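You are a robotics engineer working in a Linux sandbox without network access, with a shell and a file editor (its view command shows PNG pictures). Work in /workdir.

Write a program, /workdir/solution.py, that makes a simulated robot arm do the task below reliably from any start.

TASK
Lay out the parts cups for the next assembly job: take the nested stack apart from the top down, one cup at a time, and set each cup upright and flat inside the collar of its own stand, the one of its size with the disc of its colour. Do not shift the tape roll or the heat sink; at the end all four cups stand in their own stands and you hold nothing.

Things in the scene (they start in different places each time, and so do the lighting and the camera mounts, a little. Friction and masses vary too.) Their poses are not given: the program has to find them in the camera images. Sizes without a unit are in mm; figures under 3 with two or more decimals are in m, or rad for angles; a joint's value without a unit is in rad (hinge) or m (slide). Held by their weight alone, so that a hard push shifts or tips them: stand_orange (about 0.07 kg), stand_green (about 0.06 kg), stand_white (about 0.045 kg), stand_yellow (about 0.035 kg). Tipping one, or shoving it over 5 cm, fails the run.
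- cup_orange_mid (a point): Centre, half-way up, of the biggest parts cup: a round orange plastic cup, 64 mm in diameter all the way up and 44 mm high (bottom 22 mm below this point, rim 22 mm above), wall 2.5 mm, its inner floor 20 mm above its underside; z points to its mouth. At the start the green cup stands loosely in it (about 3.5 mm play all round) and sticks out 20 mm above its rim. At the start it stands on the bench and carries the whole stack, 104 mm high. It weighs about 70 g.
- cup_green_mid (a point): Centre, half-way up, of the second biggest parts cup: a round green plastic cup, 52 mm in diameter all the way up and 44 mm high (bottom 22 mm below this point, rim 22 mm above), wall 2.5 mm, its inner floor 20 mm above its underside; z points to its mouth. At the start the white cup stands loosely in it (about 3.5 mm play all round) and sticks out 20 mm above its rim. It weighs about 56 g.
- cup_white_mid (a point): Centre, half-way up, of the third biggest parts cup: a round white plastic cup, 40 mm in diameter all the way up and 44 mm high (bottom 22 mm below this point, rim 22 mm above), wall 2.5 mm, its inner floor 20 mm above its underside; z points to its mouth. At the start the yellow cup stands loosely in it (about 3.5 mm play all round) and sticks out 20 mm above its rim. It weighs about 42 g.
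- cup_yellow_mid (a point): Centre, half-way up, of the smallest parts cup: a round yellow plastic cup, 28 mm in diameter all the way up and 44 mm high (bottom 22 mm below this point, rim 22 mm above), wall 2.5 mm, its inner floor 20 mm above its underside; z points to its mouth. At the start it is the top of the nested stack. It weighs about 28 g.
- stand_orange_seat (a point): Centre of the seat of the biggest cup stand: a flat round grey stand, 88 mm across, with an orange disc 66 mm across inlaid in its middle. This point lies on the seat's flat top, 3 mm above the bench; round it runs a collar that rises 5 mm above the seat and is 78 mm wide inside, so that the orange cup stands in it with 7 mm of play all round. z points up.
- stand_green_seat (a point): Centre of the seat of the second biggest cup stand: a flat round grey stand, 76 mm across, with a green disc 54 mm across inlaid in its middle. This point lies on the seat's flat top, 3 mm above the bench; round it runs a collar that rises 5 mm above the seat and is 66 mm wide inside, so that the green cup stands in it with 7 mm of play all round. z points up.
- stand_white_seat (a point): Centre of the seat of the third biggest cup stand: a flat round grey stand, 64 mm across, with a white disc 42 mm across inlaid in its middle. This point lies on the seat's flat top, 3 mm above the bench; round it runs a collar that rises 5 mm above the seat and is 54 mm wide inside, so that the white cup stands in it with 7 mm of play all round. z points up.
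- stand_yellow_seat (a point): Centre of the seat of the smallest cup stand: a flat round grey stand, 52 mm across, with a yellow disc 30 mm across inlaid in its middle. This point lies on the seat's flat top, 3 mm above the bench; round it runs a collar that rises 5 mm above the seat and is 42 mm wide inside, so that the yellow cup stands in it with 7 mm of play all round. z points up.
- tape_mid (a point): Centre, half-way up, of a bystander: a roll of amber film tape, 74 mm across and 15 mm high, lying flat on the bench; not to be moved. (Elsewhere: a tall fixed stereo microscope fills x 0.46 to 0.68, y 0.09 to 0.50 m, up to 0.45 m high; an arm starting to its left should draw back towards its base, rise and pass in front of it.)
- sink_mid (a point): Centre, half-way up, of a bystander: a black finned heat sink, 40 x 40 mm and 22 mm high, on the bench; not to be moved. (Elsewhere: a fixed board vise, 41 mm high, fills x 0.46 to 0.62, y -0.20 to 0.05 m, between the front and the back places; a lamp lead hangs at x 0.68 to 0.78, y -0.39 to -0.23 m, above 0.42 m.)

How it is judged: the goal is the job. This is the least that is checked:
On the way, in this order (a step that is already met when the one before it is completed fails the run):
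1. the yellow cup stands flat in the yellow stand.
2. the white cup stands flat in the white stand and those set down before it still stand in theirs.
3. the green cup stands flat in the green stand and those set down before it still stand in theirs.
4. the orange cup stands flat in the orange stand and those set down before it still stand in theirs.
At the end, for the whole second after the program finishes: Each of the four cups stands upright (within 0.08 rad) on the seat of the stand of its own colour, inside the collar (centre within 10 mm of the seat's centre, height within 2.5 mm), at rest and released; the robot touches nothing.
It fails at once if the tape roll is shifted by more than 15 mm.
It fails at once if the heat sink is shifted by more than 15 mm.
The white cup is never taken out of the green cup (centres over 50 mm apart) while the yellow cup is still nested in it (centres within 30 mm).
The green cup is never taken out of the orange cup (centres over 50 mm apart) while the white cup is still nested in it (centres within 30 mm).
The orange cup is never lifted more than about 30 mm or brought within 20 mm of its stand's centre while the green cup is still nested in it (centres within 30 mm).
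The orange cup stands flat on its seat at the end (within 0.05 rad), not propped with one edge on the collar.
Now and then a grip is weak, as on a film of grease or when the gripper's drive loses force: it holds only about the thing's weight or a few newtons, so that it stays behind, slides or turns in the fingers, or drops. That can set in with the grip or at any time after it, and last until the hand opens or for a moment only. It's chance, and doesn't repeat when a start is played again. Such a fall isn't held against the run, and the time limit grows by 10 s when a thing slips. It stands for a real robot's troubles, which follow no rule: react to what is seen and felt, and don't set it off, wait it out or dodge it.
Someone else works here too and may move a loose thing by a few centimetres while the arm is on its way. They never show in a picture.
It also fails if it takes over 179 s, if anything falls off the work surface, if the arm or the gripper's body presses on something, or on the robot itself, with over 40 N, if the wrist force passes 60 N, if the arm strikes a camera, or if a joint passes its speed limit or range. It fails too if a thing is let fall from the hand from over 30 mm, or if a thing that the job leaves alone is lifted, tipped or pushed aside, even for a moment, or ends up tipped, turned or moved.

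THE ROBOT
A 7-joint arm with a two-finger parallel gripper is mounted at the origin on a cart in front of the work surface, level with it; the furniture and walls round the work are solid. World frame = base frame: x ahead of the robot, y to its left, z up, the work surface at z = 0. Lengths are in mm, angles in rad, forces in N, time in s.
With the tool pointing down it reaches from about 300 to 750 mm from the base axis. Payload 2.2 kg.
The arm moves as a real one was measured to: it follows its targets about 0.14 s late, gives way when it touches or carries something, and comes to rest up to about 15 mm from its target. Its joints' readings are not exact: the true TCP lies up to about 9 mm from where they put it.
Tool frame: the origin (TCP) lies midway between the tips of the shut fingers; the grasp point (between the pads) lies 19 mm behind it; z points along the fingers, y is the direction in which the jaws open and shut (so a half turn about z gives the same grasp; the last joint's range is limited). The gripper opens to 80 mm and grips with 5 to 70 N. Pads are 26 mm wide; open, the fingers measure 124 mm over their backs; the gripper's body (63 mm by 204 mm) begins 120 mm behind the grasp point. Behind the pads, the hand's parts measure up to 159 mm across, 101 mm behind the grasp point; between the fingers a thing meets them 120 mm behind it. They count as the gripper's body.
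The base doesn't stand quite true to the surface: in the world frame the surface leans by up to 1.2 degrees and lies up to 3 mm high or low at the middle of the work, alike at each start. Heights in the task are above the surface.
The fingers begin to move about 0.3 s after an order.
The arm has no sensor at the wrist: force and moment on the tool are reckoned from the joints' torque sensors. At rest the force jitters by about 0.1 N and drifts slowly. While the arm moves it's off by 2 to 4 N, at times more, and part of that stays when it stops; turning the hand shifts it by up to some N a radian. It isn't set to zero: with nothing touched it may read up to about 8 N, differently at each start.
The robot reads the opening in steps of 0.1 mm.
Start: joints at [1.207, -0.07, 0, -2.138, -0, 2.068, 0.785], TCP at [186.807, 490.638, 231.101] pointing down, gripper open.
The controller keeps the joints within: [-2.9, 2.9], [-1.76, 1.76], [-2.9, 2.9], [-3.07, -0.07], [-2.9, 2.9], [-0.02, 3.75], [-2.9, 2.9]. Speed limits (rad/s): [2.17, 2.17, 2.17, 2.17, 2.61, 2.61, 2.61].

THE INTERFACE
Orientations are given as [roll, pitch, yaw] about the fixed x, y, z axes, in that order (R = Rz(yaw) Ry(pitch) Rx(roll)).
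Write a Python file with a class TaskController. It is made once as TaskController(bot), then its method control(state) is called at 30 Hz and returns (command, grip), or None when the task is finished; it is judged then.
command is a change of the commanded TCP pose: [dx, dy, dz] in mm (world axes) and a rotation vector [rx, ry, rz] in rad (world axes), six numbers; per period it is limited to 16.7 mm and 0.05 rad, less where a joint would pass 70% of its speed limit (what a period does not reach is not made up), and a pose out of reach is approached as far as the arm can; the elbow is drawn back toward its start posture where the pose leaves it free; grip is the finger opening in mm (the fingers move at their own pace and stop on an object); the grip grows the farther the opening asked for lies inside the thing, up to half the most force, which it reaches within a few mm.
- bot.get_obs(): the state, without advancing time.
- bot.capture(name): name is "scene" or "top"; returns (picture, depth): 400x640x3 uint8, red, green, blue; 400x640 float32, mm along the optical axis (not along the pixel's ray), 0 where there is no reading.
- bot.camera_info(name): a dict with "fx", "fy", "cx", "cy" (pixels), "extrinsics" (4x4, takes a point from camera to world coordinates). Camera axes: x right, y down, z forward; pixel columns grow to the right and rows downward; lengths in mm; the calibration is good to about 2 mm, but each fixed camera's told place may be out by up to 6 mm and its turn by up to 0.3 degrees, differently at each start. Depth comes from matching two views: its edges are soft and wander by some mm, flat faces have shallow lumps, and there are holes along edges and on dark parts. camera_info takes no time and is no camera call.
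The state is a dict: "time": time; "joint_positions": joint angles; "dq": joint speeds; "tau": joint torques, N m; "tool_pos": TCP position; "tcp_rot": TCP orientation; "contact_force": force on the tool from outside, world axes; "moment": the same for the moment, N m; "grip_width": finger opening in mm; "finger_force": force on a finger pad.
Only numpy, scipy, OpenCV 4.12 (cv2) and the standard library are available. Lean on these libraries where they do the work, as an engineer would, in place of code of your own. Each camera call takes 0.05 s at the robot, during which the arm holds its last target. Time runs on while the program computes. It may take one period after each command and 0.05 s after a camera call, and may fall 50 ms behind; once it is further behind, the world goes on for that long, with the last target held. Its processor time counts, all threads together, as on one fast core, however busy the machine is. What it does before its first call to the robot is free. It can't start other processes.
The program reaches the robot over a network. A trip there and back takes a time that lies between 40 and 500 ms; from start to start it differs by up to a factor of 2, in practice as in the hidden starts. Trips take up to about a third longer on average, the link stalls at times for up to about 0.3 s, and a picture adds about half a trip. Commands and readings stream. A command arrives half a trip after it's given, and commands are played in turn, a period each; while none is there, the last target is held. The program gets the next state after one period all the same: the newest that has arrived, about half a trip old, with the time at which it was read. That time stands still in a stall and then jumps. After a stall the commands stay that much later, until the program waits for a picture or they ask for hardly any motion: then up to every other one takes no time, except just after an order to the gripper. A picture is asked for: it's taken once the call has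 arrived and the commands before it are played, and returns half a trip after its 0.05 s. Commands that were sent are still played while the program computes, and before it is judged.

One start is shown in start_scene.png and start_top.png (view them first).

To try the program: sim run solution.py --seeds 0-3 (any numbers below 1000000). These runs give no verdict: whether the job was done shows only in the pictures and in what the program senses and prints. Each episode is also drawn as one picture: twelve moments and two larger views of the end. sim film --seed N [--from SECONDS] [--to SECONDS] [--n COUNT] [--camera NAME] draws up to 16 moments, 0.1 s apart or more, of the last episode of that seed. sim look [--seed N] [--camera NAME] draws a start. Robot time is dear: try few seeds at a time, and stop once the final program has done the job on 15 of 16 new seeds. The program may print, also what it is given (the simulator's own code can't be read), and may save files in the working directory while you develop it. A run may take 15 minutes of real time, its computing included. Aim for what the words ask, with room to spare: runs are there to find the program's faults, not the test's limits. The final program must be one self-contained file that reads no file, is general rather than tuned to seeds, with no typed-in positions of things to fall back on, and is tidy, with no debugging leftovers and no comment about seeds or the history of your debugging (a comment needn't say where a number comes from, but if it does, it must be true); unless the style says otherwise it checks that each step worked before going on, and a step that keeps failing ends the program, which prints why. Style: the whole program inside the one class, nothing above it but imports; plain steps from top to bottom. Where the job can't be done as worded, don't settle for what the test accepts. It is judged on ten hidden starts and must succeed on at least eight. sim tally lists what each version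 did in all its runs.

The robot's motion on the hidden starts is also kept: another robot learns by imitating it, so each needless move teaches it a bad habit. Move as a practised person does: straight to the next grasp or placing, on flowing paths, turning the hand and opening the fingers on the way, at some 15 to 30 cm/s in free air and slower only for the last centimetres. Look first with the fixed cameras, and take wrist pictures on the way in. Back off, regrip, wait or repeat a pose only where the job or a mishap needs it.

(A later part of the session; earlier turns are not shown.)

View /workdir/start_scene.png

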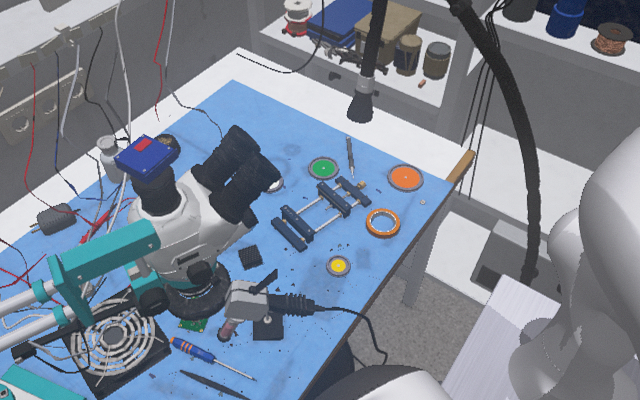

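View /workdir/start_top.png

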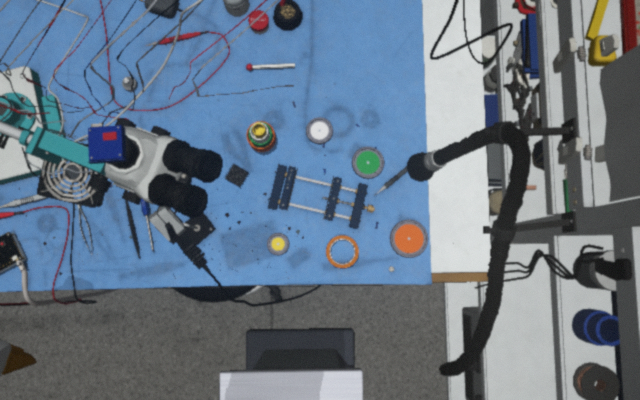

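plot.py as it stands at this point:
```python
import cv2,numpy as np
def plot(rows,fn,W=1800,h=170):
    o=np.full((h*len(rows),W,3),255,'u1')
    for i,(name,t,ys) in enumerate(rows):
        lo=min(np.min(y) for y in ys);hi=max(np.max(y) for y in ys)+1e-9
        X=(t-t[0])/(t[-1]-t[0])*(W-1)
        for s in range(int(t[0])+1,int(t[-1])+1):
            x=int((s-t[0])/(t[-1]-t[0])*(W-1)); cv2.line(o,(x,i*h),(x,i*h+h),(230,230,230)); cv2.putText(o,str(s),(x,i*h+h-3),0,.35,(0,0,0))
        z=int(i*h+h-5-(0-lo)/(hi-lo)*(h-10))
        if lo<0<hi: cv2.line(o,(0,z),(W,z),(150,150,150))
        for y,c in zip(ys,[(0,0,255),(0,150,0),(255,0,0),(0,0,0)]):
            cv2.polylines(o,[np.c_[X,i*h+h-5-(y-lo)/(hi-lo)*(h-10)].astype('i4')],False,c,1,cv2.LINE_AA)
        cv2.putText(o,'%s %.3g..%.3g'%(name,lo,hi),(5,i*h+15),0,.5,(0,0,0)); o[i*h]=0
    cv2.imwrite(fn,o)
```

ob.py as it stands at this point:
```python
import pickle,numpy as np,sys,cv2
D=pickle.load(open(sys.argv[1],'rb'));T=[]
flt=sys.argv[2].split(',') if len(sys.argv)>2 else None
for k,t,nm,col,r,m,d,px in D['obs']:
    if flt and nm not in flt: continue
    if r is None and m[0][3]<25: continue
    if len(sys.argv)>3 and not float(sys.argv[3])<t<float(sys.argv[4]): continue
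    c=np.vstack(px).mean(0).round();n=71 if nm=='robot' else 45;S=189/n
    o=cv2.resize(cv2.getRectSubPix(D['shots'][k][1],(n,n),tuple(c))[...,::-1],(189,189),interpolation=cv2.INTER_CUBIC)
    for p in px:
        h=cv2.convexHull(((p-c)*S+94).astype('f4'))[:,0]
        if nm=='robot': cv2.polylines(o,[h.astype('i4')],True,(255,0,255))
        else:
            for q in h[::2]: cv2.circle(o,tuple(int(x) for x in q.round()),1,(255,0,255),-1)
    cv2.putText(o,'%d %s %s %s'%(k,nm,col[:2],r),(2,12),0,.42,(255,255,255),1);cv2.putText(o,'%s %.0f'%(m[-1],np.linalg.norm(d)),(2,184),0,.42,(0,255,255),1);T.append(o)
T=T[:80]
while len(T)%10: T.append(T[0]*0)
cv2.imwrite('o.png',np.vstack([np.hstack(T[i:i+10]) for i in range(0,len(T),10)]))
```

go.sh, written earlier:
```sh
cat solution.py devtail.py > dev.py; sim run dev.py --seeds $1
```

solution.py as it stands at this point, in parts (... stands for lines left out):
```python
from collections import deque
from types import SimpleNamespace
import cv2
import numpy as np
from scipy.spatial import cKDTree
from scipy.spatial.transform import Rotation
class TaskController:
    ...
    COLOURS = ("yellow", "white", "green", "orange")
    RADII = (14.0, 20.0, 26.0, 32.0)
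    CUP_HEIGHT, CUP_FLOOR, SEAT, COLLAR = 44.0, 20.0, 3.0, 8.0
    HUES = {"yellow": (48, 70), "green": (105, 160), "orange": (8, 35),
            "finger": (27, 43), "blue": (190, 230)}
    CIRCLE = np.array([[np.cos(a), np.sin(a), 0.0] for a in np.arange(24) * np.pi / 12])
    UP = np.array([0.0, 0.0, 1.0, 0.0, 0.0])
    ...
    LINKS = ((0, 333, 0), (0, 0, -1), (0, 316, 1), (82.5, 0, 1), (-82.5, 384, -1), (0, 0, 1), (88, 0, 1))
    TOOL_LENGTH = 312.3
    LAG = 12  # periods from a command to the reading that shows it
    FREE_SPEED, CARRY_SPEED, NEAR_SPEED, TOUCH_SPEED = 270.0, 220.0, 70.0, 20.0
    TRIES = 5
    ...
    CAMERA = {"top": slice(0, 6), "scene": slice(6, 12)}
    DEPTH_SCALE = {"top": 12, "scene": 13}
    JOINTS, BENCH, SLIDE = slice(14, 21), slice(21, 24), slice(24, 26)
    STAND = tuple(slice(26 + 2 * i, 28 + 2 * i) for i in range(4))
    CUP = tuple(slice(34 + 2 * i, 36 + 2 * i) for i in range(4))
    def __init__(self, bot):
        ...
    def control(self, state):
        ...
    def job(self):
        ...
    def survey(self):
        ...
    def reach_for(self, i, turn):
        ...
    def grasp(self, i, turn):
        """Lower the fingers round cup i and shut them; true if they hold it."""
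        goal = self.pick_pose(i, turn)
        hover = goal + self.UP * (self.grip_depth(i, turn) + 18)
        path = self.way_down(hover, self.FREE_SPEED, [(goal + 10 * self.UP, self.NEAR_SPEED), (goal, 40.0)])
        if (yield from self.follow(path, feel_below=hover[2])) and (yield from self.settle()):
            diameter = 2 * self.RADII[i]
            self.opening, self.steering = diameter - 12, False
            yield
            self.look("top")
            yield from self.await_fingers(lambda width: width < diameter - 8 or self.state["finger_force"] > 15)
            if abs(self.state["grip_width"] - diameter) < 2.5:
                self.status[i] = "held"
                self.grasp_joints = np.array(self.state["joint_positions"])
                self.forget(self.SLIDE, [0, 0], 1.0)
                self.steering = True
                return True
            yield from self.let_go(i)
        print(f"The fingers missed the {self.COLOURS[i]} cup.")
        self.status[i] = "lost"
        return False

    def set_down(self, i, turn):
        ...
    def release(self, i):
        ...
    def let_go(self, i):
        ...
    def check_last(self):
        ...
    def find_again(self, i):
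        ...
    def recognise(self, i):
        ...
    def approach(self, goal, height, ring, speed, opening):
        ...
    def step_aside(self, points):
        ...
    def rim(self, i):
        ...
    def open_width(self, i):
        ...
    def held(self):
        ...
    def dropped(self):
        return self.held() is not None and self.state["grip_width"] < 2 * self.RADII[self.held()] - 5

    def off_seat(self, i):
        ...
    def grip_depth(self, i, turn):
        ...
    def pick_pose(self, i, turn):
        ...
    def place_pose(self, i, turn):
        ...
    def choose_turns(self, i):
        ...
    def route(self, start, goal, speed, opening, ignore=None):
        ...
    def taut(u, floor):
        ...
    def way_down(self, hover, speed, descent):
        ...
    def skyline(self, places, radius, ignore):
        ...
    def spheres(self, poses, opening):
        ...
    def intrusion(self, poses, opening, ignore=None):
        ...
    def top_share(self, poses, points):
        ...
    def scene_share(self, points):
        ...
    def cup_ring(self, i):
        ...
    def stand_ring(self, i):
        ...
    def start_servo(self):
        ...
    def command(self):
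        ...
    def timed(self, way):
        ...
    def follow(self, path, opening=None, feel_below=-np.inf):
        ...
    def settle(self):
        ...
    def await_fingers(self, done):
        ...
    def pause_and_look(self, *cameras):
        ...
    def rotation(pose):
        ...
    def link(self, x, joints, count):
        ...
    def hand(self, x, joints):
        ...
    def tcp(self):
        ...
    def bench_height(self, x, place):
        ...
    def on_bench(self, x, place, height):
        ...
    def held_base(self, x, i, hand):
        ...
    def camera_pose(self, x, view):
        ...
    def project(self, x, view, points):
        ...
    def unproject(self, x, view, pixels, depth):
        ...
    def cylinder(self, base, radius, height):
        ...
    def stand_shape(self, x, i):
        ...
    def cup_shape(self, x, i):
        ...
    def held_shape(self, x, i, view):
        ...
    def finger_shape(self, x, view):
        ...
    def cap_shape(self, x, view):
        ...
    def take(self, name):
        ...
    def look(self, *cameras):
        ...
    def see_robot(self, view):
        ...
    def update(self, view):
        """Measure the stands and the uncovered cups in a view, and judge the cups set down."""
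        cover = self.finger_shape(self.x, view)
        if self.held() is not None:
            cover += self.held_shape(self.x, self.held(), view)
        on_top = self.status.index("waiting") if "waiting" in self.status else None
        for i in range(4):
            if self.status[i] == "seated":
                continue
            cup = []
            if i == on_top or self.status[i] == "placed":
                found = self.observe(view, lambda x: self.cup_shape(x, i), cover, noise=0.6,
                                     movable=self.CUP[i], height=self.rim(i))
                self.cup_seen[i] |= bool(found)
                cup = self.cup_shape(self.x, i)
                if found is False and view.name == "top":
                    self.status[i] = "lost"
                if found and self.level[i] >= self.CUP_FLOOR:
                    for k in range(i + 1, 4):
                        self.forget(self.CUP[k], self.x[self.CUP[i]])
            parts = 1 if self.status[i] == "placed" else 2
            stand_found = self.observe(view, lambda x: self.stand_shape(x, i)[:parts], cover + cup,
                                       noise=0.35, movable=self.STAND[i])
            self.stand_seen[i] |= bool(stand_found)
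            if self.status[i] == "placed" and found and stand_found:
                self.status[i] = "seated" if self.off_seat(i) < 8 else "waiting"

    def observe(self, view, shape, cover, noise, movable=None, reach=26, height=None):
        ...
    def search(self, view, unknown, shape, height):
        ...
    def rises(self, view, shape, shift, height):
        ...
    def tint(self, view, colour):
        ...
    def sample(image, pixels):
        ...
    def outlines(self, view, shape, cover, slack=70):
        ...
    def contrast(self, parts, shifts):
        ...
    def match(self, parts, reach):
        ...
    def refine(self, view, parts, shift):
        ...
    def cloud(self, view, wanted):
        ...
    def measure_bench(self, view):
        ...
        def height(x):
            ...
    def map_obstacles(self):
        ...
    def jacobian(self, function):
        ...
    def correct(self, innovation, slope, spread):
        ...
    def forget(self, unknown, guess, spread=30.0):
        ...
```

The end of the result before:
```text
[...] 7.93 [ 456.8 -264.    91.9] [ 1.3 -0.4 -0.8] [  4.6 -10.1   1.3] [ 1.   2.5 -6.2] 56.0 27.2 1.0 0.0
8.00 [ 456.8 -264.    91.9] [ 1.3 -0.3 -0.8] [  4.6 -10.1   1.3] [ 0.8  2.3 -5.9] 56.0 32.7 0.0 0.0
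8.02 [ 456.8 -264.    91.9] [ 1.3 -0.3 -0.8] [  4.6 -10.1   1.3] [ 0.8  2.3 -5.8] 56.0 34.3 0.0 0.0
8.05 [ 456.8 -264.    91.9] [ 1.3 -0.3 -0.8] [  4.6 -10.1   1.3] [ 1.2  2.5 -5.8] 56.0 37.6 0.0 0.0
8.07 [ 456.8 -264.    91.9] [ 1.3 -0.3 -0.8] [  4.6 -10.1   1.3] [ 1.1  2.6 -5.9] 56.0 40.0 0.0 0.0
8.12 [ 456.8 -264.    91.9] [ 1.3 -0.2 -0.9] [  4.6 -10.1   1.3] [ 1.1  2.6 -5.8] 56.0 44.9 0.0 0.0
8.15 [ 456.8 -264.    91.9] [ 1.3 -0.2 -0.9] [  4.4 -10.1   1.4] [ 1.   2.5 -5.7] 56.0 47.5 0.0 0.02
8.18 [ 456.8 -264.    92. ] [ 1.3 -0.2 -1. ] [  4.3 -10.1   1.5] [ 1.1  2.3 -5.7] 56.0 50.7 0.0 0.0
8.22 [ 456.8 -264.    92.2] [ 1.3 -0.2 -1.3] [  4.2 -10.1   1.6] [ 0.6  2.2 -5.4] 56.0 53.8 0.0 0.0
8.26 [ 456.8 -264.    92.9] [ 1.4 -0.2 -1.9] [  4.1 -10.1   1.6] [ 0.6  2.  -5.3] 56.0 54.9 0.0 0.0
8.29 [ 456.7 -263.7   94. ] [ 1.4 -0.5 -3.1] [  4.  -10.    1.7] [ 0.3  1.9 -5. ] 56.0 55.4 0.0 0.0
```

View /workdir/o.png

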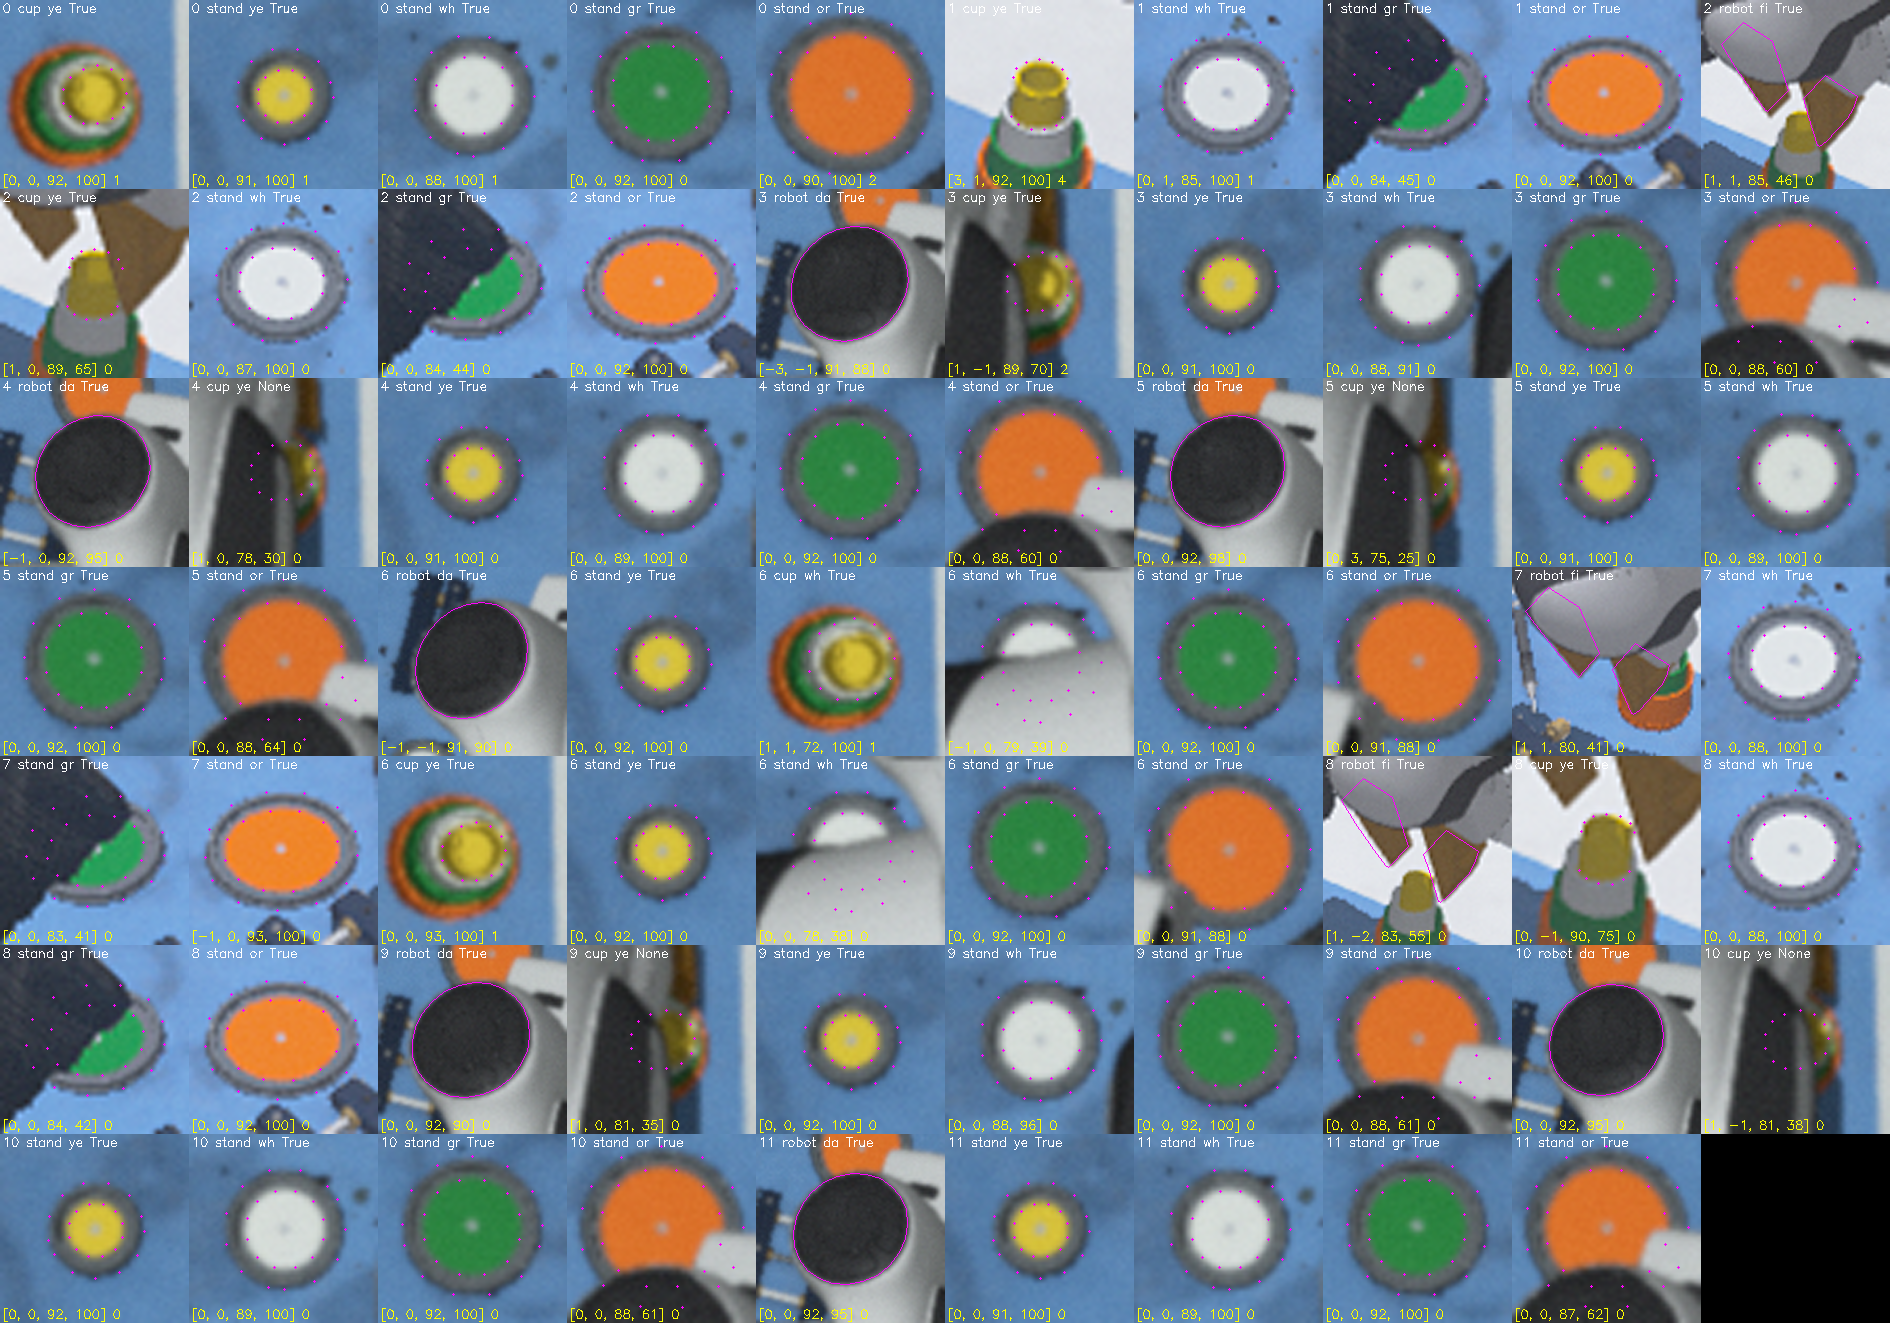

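```bash
cd /workdir; python3 - <<'E'
s=open('solution.py').read()
def R(a,b):
    global s
    assert s.count(a)==1,a
    s=s.replace(a,b)
R("diameter - 12, False","diameter - 17, False")
R('''width < diameter - 8 or self.state["finger_force"] > 15)
            if abs(self.state["grip_width"] - diameter) < 2.5:''','''width < diameter - 12 or self.state["finger_force"] > 20)
            if -7 < self.state["grip_width"] - diameter < 2:  # the soft fingers give by about 4 mm''')
R("self.RADII[self.held()] - 5","self.RADII[self.held()] - 10")
R('''self.status.index("waiting") if "waiting" in self.status else None''','''next((i for i in range(4) if self.status[i] in ("waiting", "lost")), None)''')
R('''if i == on_top or self.status[i] == "placed":''','''if self.status[i] == "placed" or i == on_top and self.status[i] == "waiting":''')
open('solution.py','w').write(s)
E
time sh go.sh 0-3
```

```text
seed 0: ran (50.86 s, 0.41 s of it while the program computed)
  peaks (forces smoothed over 0.04 s; joint_speed as a share of its limit): {'wrist_N': 7.36, 'joint_speed': 0.54}
  printed:
    All four cups stand in their stands.
    r/20206_1405.pkl dq [ 3.9  5.2  1.7  0.1 -1.7 -2.7  0.1] bench [-0.2 11.4  0.1] cpu>.1: [0.65, 0.41, 0.37, 0.35, 0.28, 0.26]
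    5.2 reach_for [0] True tcp [ 452.7 -250.5  116.7] ref [ 455.9 -260.2  121.5] [75. 21.] w 56.0 0 wwww
    7.3 grasp [0] True tcp [ 457.6 -263.7   91.1] ref [ 456.9 -263.9   91.9] [75. 21.] w 24.6 25 hwww
    9.4    !! scene 6 cup white False [[0, 0, 26, 100], [0, 8, 38, 100]] [0. 0.]
    12.6 set_down [0] True tcp [688.7  63.3  36.5] ref [689.   60.6  34.5] [-45.  21.] w 24.2 35 hwww dz 0.5 dxy [-0.2  2.7] slide [-0.1  0.1]
    13.4 let_go [0] None tcp [689.4  61.6  34.4] ref [689.   60.6  34.5] [-45.  21.] w 47.4 0 pwww
    13.4 release [0] None tcp [689.4  61.6  34.4] ref [689.   60.6  34.5] [-45.  21.] w 47.4 0 pwww
    16.0    !! scene 8 cup white False [[0, 2, 37, 100], [-14, -12, 42, 65]] [0. 0.]
    16.4    verdict 0 seated [-1.4  3.1]
    18.3 step_aside [] None tcp [ 365.6 -197.5  127.5] ref [ 360. -200.  130.] [-45.   0.] w 68.0 0 swww
    18.3 reach_for [1] True tcp [ 365.6 -197.5  127.5] ref [ 360. -200.  130.] [-45.   0.] w 68.0 0 swww
    21.8 grasp [1] True tcp [ 459.  -264.4   67.4] ref [ 459.5 -265.2   66.9] [-45.   0.] w 36.8 35 shww
    26.3 set_down [1] True tcp [438.2  22.9  28.6] ref [440.3  21.8  26.6] [-45.   0.] w 36.8 35 shww dz -1.6 dxy [-2.1  1.2] slide [-0.1  0.1]
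    27.1 let_go [1] None tcp [439.8  22.   28.4] ref [440.3  21.8  26.6] [-45.   0.] w 64.6 0 spww
    27.1 release [1] None tcp [439.8  22.   28.4] ref [440.3  21.8  26.6] [-45.   0.] w 64.6 0 spww
    29.5 reach_for [2] True tcp [ 460.4 -260.6   78.2] ref [ 461.5 -261.9   81. ] [-45.   0.] w 80.0 0 ssww
    29.5    verdict 1 seated [-3.3  4.4]
    32.2 grasp [2] True tcp [ 461.9 -261.5   47.5] ref [ 461.4 -262.4   47. ] [-45.   0.] w 48.4 35 sshw
    34.2    !! top 17 cup orange True [[-1, -3, 57, 48], [0, -4, 86, 50]] [10.2  0.6]
    37.8 set_down [2] True tcp [689.9 -69.1  32.9] ref [691.1 -68.5  30.9] [-45.   0.] w 48.4 35 sshw dz 0.5 dxy [-1.2 -0.6] slide [ 0.1 -0.1]
    38.6 let_go [2] None tcp [691.1 -69.6  31.2] ref [691.1 -68.5  30.9] [-45.   0.] w 71.5 0 sspw
    38.6 release [2] None tcp [691.1 -69.6  31.2] ref [691.1 -68.5  30.9] [-45.   0.] w 71.5 0 sspw
    40.8 reach_for [3] True tcp [ 474.5 -265.9   57.7] ref [ 472.1 -261.6   61.1] [-60.   0.] w 80.0 0 sssw
    40.8    verdict 2 seated [-0.3 -0.7]
    44.0 grasp [3] True tcp [ 472.6 -261.    16. ] ref [ 472.3 -261.8   16. ] [-60.   0.] w 61.8 35 sssh
    47.5 set_down [3] True tcp [ 618.1 -189.9   23.3] ref [ 619.6 -190.1   21.3] [-60.   0.] w 60.0 35 sssh dz 2.5 dxy [-1.5  0.2] slide [-0.5  0.5]
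    48.2 let_go [3] None tcp [ 619.8 -190.7   22.8] ref [ 619.6 -190.1   21.3] [-60.   0.] w 72.5 0 sssp
    48.2 release [3] None tcp [ 619.8 -190.7   22.8] ref [ 619.6 -190.1   21.3] [-60.   0.] w 72.5 0 sssp
    49.4 check_last [] None tcp [ 629.1 -193.7   78.4] ref [ 619.6 -190.1   81.3] [-60.   0.] w 80.0 0 ssss
    49.4    verdict 3 seated [ 0.4 -0.7]
seed 1: ran (43.6 s, 0.57 s of it while the program computed)
  peaks (forces smoothed over 0.04 s; joint_speed as a share of its limit): {'wrist_N': 6.86, 'joint_speed': 0.45}
  printed:
    All four cups stand in their stands.
    r/20181_1409.pkl dq [ 5.7  2.8  3.2 -2.4 -2.1 -1.  -0.2] bench [ 0.3 10.3  1.2] cpu>.1: [0.74, 0.42, 0.38, 0.22, 0.32, 0.26]
    4.9 reach_for [0] True tcp [ 609.5 -163.5  114.9] ref [ 610.8 -170.1  122.5] [ 60. -17.] w 56.0 0 wwww
    8.7 grasp [0] True tcp [ 613.8 -174.6   92.2] ref [ 612.  -174.4   92.4] [ 60. -17.] w 24.5 35 hwww
    13.1 set_down [0] True tcp [679.1  58.7  32. ] ref [680.1  59.1  30. ] [120. -17.] w 22.4 35 hwww dz -2.1 dxy [-1.  -0.5] slide [-0.2 -0.2]
    13.9 let_go [0] None tcp [680.2  56.9  30.6] ref [680.1  59.1  30. ] [120. -17.] w 46.4 0 pwww
    13.9 release [0] None tcp [680.2  56.9  30.6] ref [680.1  59.1  30. ] [120. -17.] w 46.4 0 pwww
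    16.1 reach_for [1] True tcp [ 620.8 -175.2   98.6] ref [ 614.  -175.9  103. ] [120.   0.] w 68.0 0 swww
    16.1    verdict 0 seated [0.6 0.5]
    19.3 grasp [1] True tcp [ 612.9 -175.2   68.6] ref [ 613.3 -175.4   68.9] [120.   0.] w 35.2 35 shww
    22.9 set_down [1] True tcp [ 439.1 -258.3   29.6] ref [ 441.9 -260.3   27.6] [120.   0.] w 34.8 35 shww dz -0.1 dxy [-2.8  2.1] slide [0. 0.]
    23.6 let_go [1] None tcp [ 439.7 -258.1   29.5] ref [ 441.9 -260.3   27.6] [120.   0.] w 58.9 0 spww
    23.6 release [1] None tcp [ 439.7 -258.1   29.5] ref [ 441.9 -260.3   27.6] [120.   0.] w 58.9 0 spww
    25.4    !! scene 13 cup white False [[-3, 3, 31, 100], [3, -12, 35, 100]] [0. 0.]
    25.6 reach_for [2] True tcp [ 611.7 -170.    78.6] ref [ 613.4 -175.1   82.9] [120.   0.] w 80.0 0 ssww
    25.6    verdict 1 seated [-0.9 -1.7]
    27.9 grasp [2] True tcp [ 612.8 -175.5   49.3] ref [ 613.4 -175.    48.9] [120.   0.] w 47.9 27 sshw
    29.7    !! scene 16 cup orange True [[-2, -2, 93, 100]] [ 7.2 -0.5]
    31.2 set_down [2] True tcp [690.5 -79.7  33.1] ref [691.4 -79.1  31.1] [120.   0.] w 47.2 35 sshw dz 0.2 dxy [-0.9 -0.6] slide [0. 0.]
    31.9 let_go [2] None tcp [691.1 -79.9  31.7] ref [691.4 -79.1  31.1] [120.   0.] w 70.3 0 sspw
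    31.9 release [2] None tcp [691.1 -79.9  31.7] ref [691.4 -79.1  31.1] [120.   0.] w 70.3 0 sspw
    33.4 reach_for [3] True tcp [ 625.5 -181.7   56.6] ref [ 620.5 -175.7   63. ] [120.   0.] w 80.0 0 sssw
    33.4    verdict 2 seated [-0.4 -0.7]
    36.4 grasp [3] True tcp [ 620.1 -175.2   18. ] ref [ 620.6 -175.8   18. ] [120.   0.] w 60.0 35 sssh
    40.4 set_down [3] True tcp [440.5  34.5  21.3] ref [440.1  34.   19.3] [120.   0.] w 59.8 35 sssh dz 1.2 dxy [0.4 0.5] slide [0.3 0.2]
    41.0 let_go [3] None tcp [441.7  34.3  20.9] ref [440.1  34.   19.3] [120.   0.] w 70.7 0 sssp
    41.0 release [3] None tcp [441.7  34.3  20.9] ref [440.1  34.   19.3] [120.   0.] w 70.7 0 sssp
    42.1 check_last [] None tcp [445.1  32.7  76.5] ref [440.1  34.   79.3] [120.   0.] w 80.0 0 ssss
    42.1    verdict 3 seated [0.9 1. ]
seed 2: ran (49.73 s, 0.6 s of it while the program computed)
  peaks (forces smoothed over 0.04 s; joint_speed as a share of its limit): {'wrist_N': 5.71, 'joint_speed': 0.52}; upsets: ['stand_yellow was moved 19 mm at 8.5 s']
  printed:
    All four cups stand in their stands.
    r/20207_1407.pkl dq [ 4.1  3.7  3.1 -1.2 -0.9 -2.8  0.4] bench [-0.4 12.  -0.9] cpu>.1: [0.68, 0.45, 0.22, 0.15, 0.36, 0.15, 0.35, 0.15, 0.3, 0.24]
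    4.5 reach_for [0] True tcp [431.5  28.  116.5] ref [436.2  25.4 119.6] [105.   0.] w 56.0 0 wwww
    7.2 grasp [0] True tcp [435.3  21.9  86.7] ref [434.7  22.   85.5] [105.   0.] w 24.3 35 hwww
    9.6    !! scene 5 stand yellow True [[-3, -3, 28, 60], [-4, -5, 87, 56]] [16.1 -9.1]
    11.7 set_down [0] True tcp [ 475.3 -266.7   32.1] ref [ 475.3 -268.3   30.1] [105.   0.] w 24.3 35 hwww dz 2.1 dxy [0.  1.6] slide [0. 0.]
    12.5 let_go [0] None tcp [ 477.  -266.4   31.4] ref [ 475.3 -268.3   30.1] [105.   0.] w 47.5 0 pwww
    12.5 release [0] None tcp [ 477.  -266.4   31.4] ref [ 475.3 -268.3   30.1] [105.   0.] w 47.5 0 pwww
    15.0 reach_for [1] True tcp [436.1  20.7  94.4] ref [434.7  22.2  99.6] [120.   0.] w 68.0 0 swww
    15.0    verdict 0 seated [1.4 0.4]
    18.8 grasp [1] True tcp [434.9  22.1  65.8] ref [434.7  21.6  66. ] [120.   0.] w 36.8 35 shww
    20.9    !! scene 11 cup green True [[-3, -2, 92, 100]] [ 7.8 -0.4]
    24.1 set_down [1] True tcp [684.4 -72.1  33.4] ref [687.1 -71.8  31.4] [120.   0.] w 36.8 35 shww dz 2.1 dxy [-2.7 -0.2] slide [-0.3 -0.2]
    24.9 let_go [1] None tcp [686.9 -72.3  31.8] ref [687.1 -71.8  31.4] [120.   0.] w 59.1 0 spww
    24.9 release [1] None tcp [686.9 -72.3  31.8] ref [687.1 -71.8  31.4] [120.   0.] w 59.1 0 spww
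    27.4 reach_for [2] True tcp [444.7  20.   79. ] ref [442.6  21.4  80.2] [120.   0.] w 80.0 0 ssww
    27.4    verdict 1 seated [3.5 2. ]
    31.0 grasp [2] True tcp [442.4  21.4  46. ] ref [442.6  21.3  46.2] [120.   0.] w 48.5 35 sshw
    33.5    !! scene 17 cup orange True [[-3, -3, 83, 100]] [ 8.7 -4.4]
    34.9 set_down [2] True tcp [ 610.4 -178.    33.3] ref [ 613.2 -179.5   31.3] [120.   0.] w 48.5 35 sshw dz 2.1 dxy [-2.8  1.5] slide [0.1 0.1]
    35.7 let_go [2] None tcp [ 613.3 -177.8   32. ] ref [ 613.2 -179.5   31.3] [120.   0.] w 70.9 0 sspw
    35.7 release [2] None tcp [ 613.3 -177.8   32. ] ref [ 613.2 -179.5   31.3] [120.   0.] w 70.9 0 sspw
    38.2 reach_for [3] True tcp [453.6  14.2  57.8] ref [451.2  17.   60.3] [120. -17.] w 80.0 0 sssw
    38.2    verdict 2 seated [ 1. -0.]
    41.4 grasp [3] True tcp [450.9  16.9  19.2] ref [451.4  16.9  19.2] [120. -17.] w 60.5 35 sssh
    45.3 set_down [3] True tcp [683.5  61.3  26.6] ref [685.5  60.3  24.6] [135. -17.] w 60.5 35 sssh dz 1.6 dxy [-2.   1.1] slide [0. 0.]
    46.0 let_go [3] None tcp [686.8  61.   26.1] ref [685.5  60.3  24.6] [135. -17.] w 70.5 0 sssp
    46.0 release [3] None tcp [686.8  61.   26.1] ref [685.5  60.3  24.6] [135. -17.] w 70.5 0 sssp
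    48.3 step_aside [] None tcp [564.6 -77.  125.5] ref [560. -80. 130.] [135.   0.] w 80.0 0 ssss
    48.3 check_last [] None tcp [564.6 -77.  125.5] ref [560. -80. 130.] [135.   0.] w 80.0 0 ssss
    48.3    verdict 3 seated [0.3 2.1]
seed 3: ran (48.24 s, 0.41 s of it while the program computed)
  peaks (forces smoothed over 0.04 s; joint_speed as a share of its limit): {'wrist_N': 6.87, 'joint_speed': 0.71}; upsets: ['stand_yellow was moved 25 mm at 5.1 s']
  printed:
    All four cups stand in their stands.
    r/20191_1406.pkl dq [ 5.8  1.8  1.7 -1.3 -2.3 -5.6  0.4] bench [ 0.2 13.6 -7.2] cpu>.1: [0.84, 0.46, 0.16, 0.17, 0.15, 0.33, 0.15, 0.28, 0.16, 0.18, 0.21, 0.2]
    4.2 reach_for [0] True tcp [486.6  52.4 163.3] ref [491.7  52.2 169.1] [94.3 -5.3] w 56.0 0 wwww
    7.5    !! top 4 stand yellow True [[-3, 1, 9, 100], [-9, 5, 92, 100]] [-12.4  21.4]
    7.9 grasp [0] True tcp [676.5  55.1  91.8] ref [676.9  53.6  92.5] [105. -13.] w 24.6 27 hwww
    11.7 set_down [0] True tcp [ 602.1 -158.5   36. ] ref [ 602.1 -160.5   34. ] [ 90. -13.] w 24.3 35 hwww dz 0.1 dxy [0. 2.] slide [-0.2 -0.2]
    12.1    !! top 6 cup white True [[1, -3, 82, 100]] [ 8.4 -1.5]
    12.5 let_go [0] None tcp [ 601.9 -157.5   34.9] ref [ 602.1 -160.5   34. ] [ 90. -13.] w 46.7 0 pwww
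    12.5 release [0] None tcp [ 601.9 -157.5   34.9] ref [ 602.1 -160.5   34. ] [ 90. -13.] w 46.7 0 pwww
    14.2 reach_for [1] True tcp [607.2 -71.6  82.8] ref [603.4 -75.5  90.1] [105.6 -13. ] w 68.0 0 swww
    14.2    verdict 0 seated [0.4 1. ]
    19.2 grasp [1] True tcp [688.2  53.4  69.8] ref [684.8  53.4  72.3] [135. -13.] w 36.8 35 shww
    23.7 set_down [1] True tcp [ 445.9 -260.1   31.7] ref [ 447.3 -261.5   29.7] [150. -13.] w 36.8 35 shww dz -0.5 dxy [-1.4  1.3] slide [0. 0.]
    24.5 let_go [1] None tcp [ 446.1 -260.1   31.4] ref [ 447.3 -261.5   29.7] [150. -13.] w 61.6 0 spww
    24.5 release [1] None tcp [ 446.1 -260.1   31.4] ref [ 447.3 -261.5   29.7] [150. -13.] w 61.6 0 spww
    26.6 reach_for [2] True tcp [ 556.9 -108.2   79. ] ref [ 561.  -106.8   82.3] [142.7 -14.9] w 80.0 0 ssww
    26.6    verdict 1 seated [ 2.  -5.1]
    30.0 grasp [2] True tcp [683.   56.5  52.3] ref [681.2  56.7  53. ] [135. -17.] w 48.9 35 sshw
    34.1 set_down [2] True tcp [430.4  17.   30.1] ref [433.5  18.8  28.1] [135. -17.] w 47.0 35 sshw dz -2.0 dxy [-3.1 -1.8] slide [-0.1 -0.1]
    34.9 let_go [2] None tcp [430.6  17.7  29.9] ref [433.5  18.8  28.1] [135. -17.] w 72.6 0 sspw
    34.9 release [2] None tcp [430.6  17.7  29.9] ref [433.5  18.8  28.1] [135. -17.] w 72.6 0 sspw
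    36.7 step_aside [] None tcp [360.1  41.7 129.1] ref [360.  40. 130.] [135.   0.] w 80.0 0 sssw
    36.7 reach_for [3] True tcp [360.1  41.7 129.1] ref [360.  40. 130.] [135.   0.] w 80.0 0 sssw
    36.7    verdict 2 seated [-1.1 -2.3]
    40.6 grasp [3] True tcp [684.  59.  22.] ref [681.1  57.4  22.6] [135. -21.] w 59.9 35 sssh
    44.1 set_down [3] True tcp [696.3 -82.3  26.3] ref [695.3 -82.5  24.3] [135. -21.] w 59.9 35 sssh dz 0.3 dxy [1.1 0.2] slide [0. 0.]
    44.7 let_go [3] None tcp [696.3 -82.3  25.9] ref [695.3 -82.5  24.3] [135. -21.] w 70.8 0 sssp
    44.7 release [3] None tcp [696.3 -82.3  25.9] ref [695.3 -82.5  24.3] [135. -21.] w 70.8 0 sssp
    46.8 step_aside [] None tcp [625.2 -17.4 110. ] ref [600.   0. 130.] [135.   0.] w 80.0 0 ssss
    46.8 check_last [] None tcp [625.2 -17.4 110. ] ref [600.   0. 130.] [135.   0.] w 80.0 0 ssss
    46.8    verdict 3 seated [1.  0.7]
seed 0 drawn, picture: /workdir/pics/film_16_0.png
seed 1 drawn, picture: /workdir/pics/film_16_1.png
seed 2 drawn, picture: /workdir/pics/film_16_2.png
seed 3 drawn, picture: /workdir/pics/film_16_3.png
4 run

real	5m33.408s
user	0m0.048s
sys	0m0.010s
```

View /workdir/pics/film_16_3.png

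```bash
cd /workdir; cat > pl.py <<'E'
import pickle,numpy as np,sys
from plot import plot
D=pickle.load(open(sys.argv[1],'rb'));L=D['log']
if len(sys.argv)>2: L=[l for l in L if float(sys.argv[2])<l[0]['time']<float(sys.argv[3])]
t=np.array([l[0]['time'] for l in L]);ref=np.array([l[1] for l in L]);X=np.array([l[2] for l in L]);tr=np.array([l[3] for l in L]);F=np.array([l[0]['contact_force'] for l in L])
k=np.r_[True,np.diff(t)>.01];v=np.linalg.norm(np.gradient(X[k],t[k],axis=0),axis=1)
plot([('z',t,[ref[:,2].clip(0,150),X[:,2].clip(0,150)]),('exy',t,list((X-ref[:,:3])[:,:2].T.clip(-15,15))),('trim',t,list(tr.T)),('F',t,list(F.T)),('grip',t,[np.array([l[0]['grip_width'] for l in L]),np.array([l[0]['finger_force'] for l in L])]),('speed',t[k],[v.clip(0,400)])],'o2.png')
E
python3 pl.py r/20207_1407.pkl; python3 ob.py r/20207_1407.pkl cup,slide
```

View /workdir/o2.png

View /workdir/o.png

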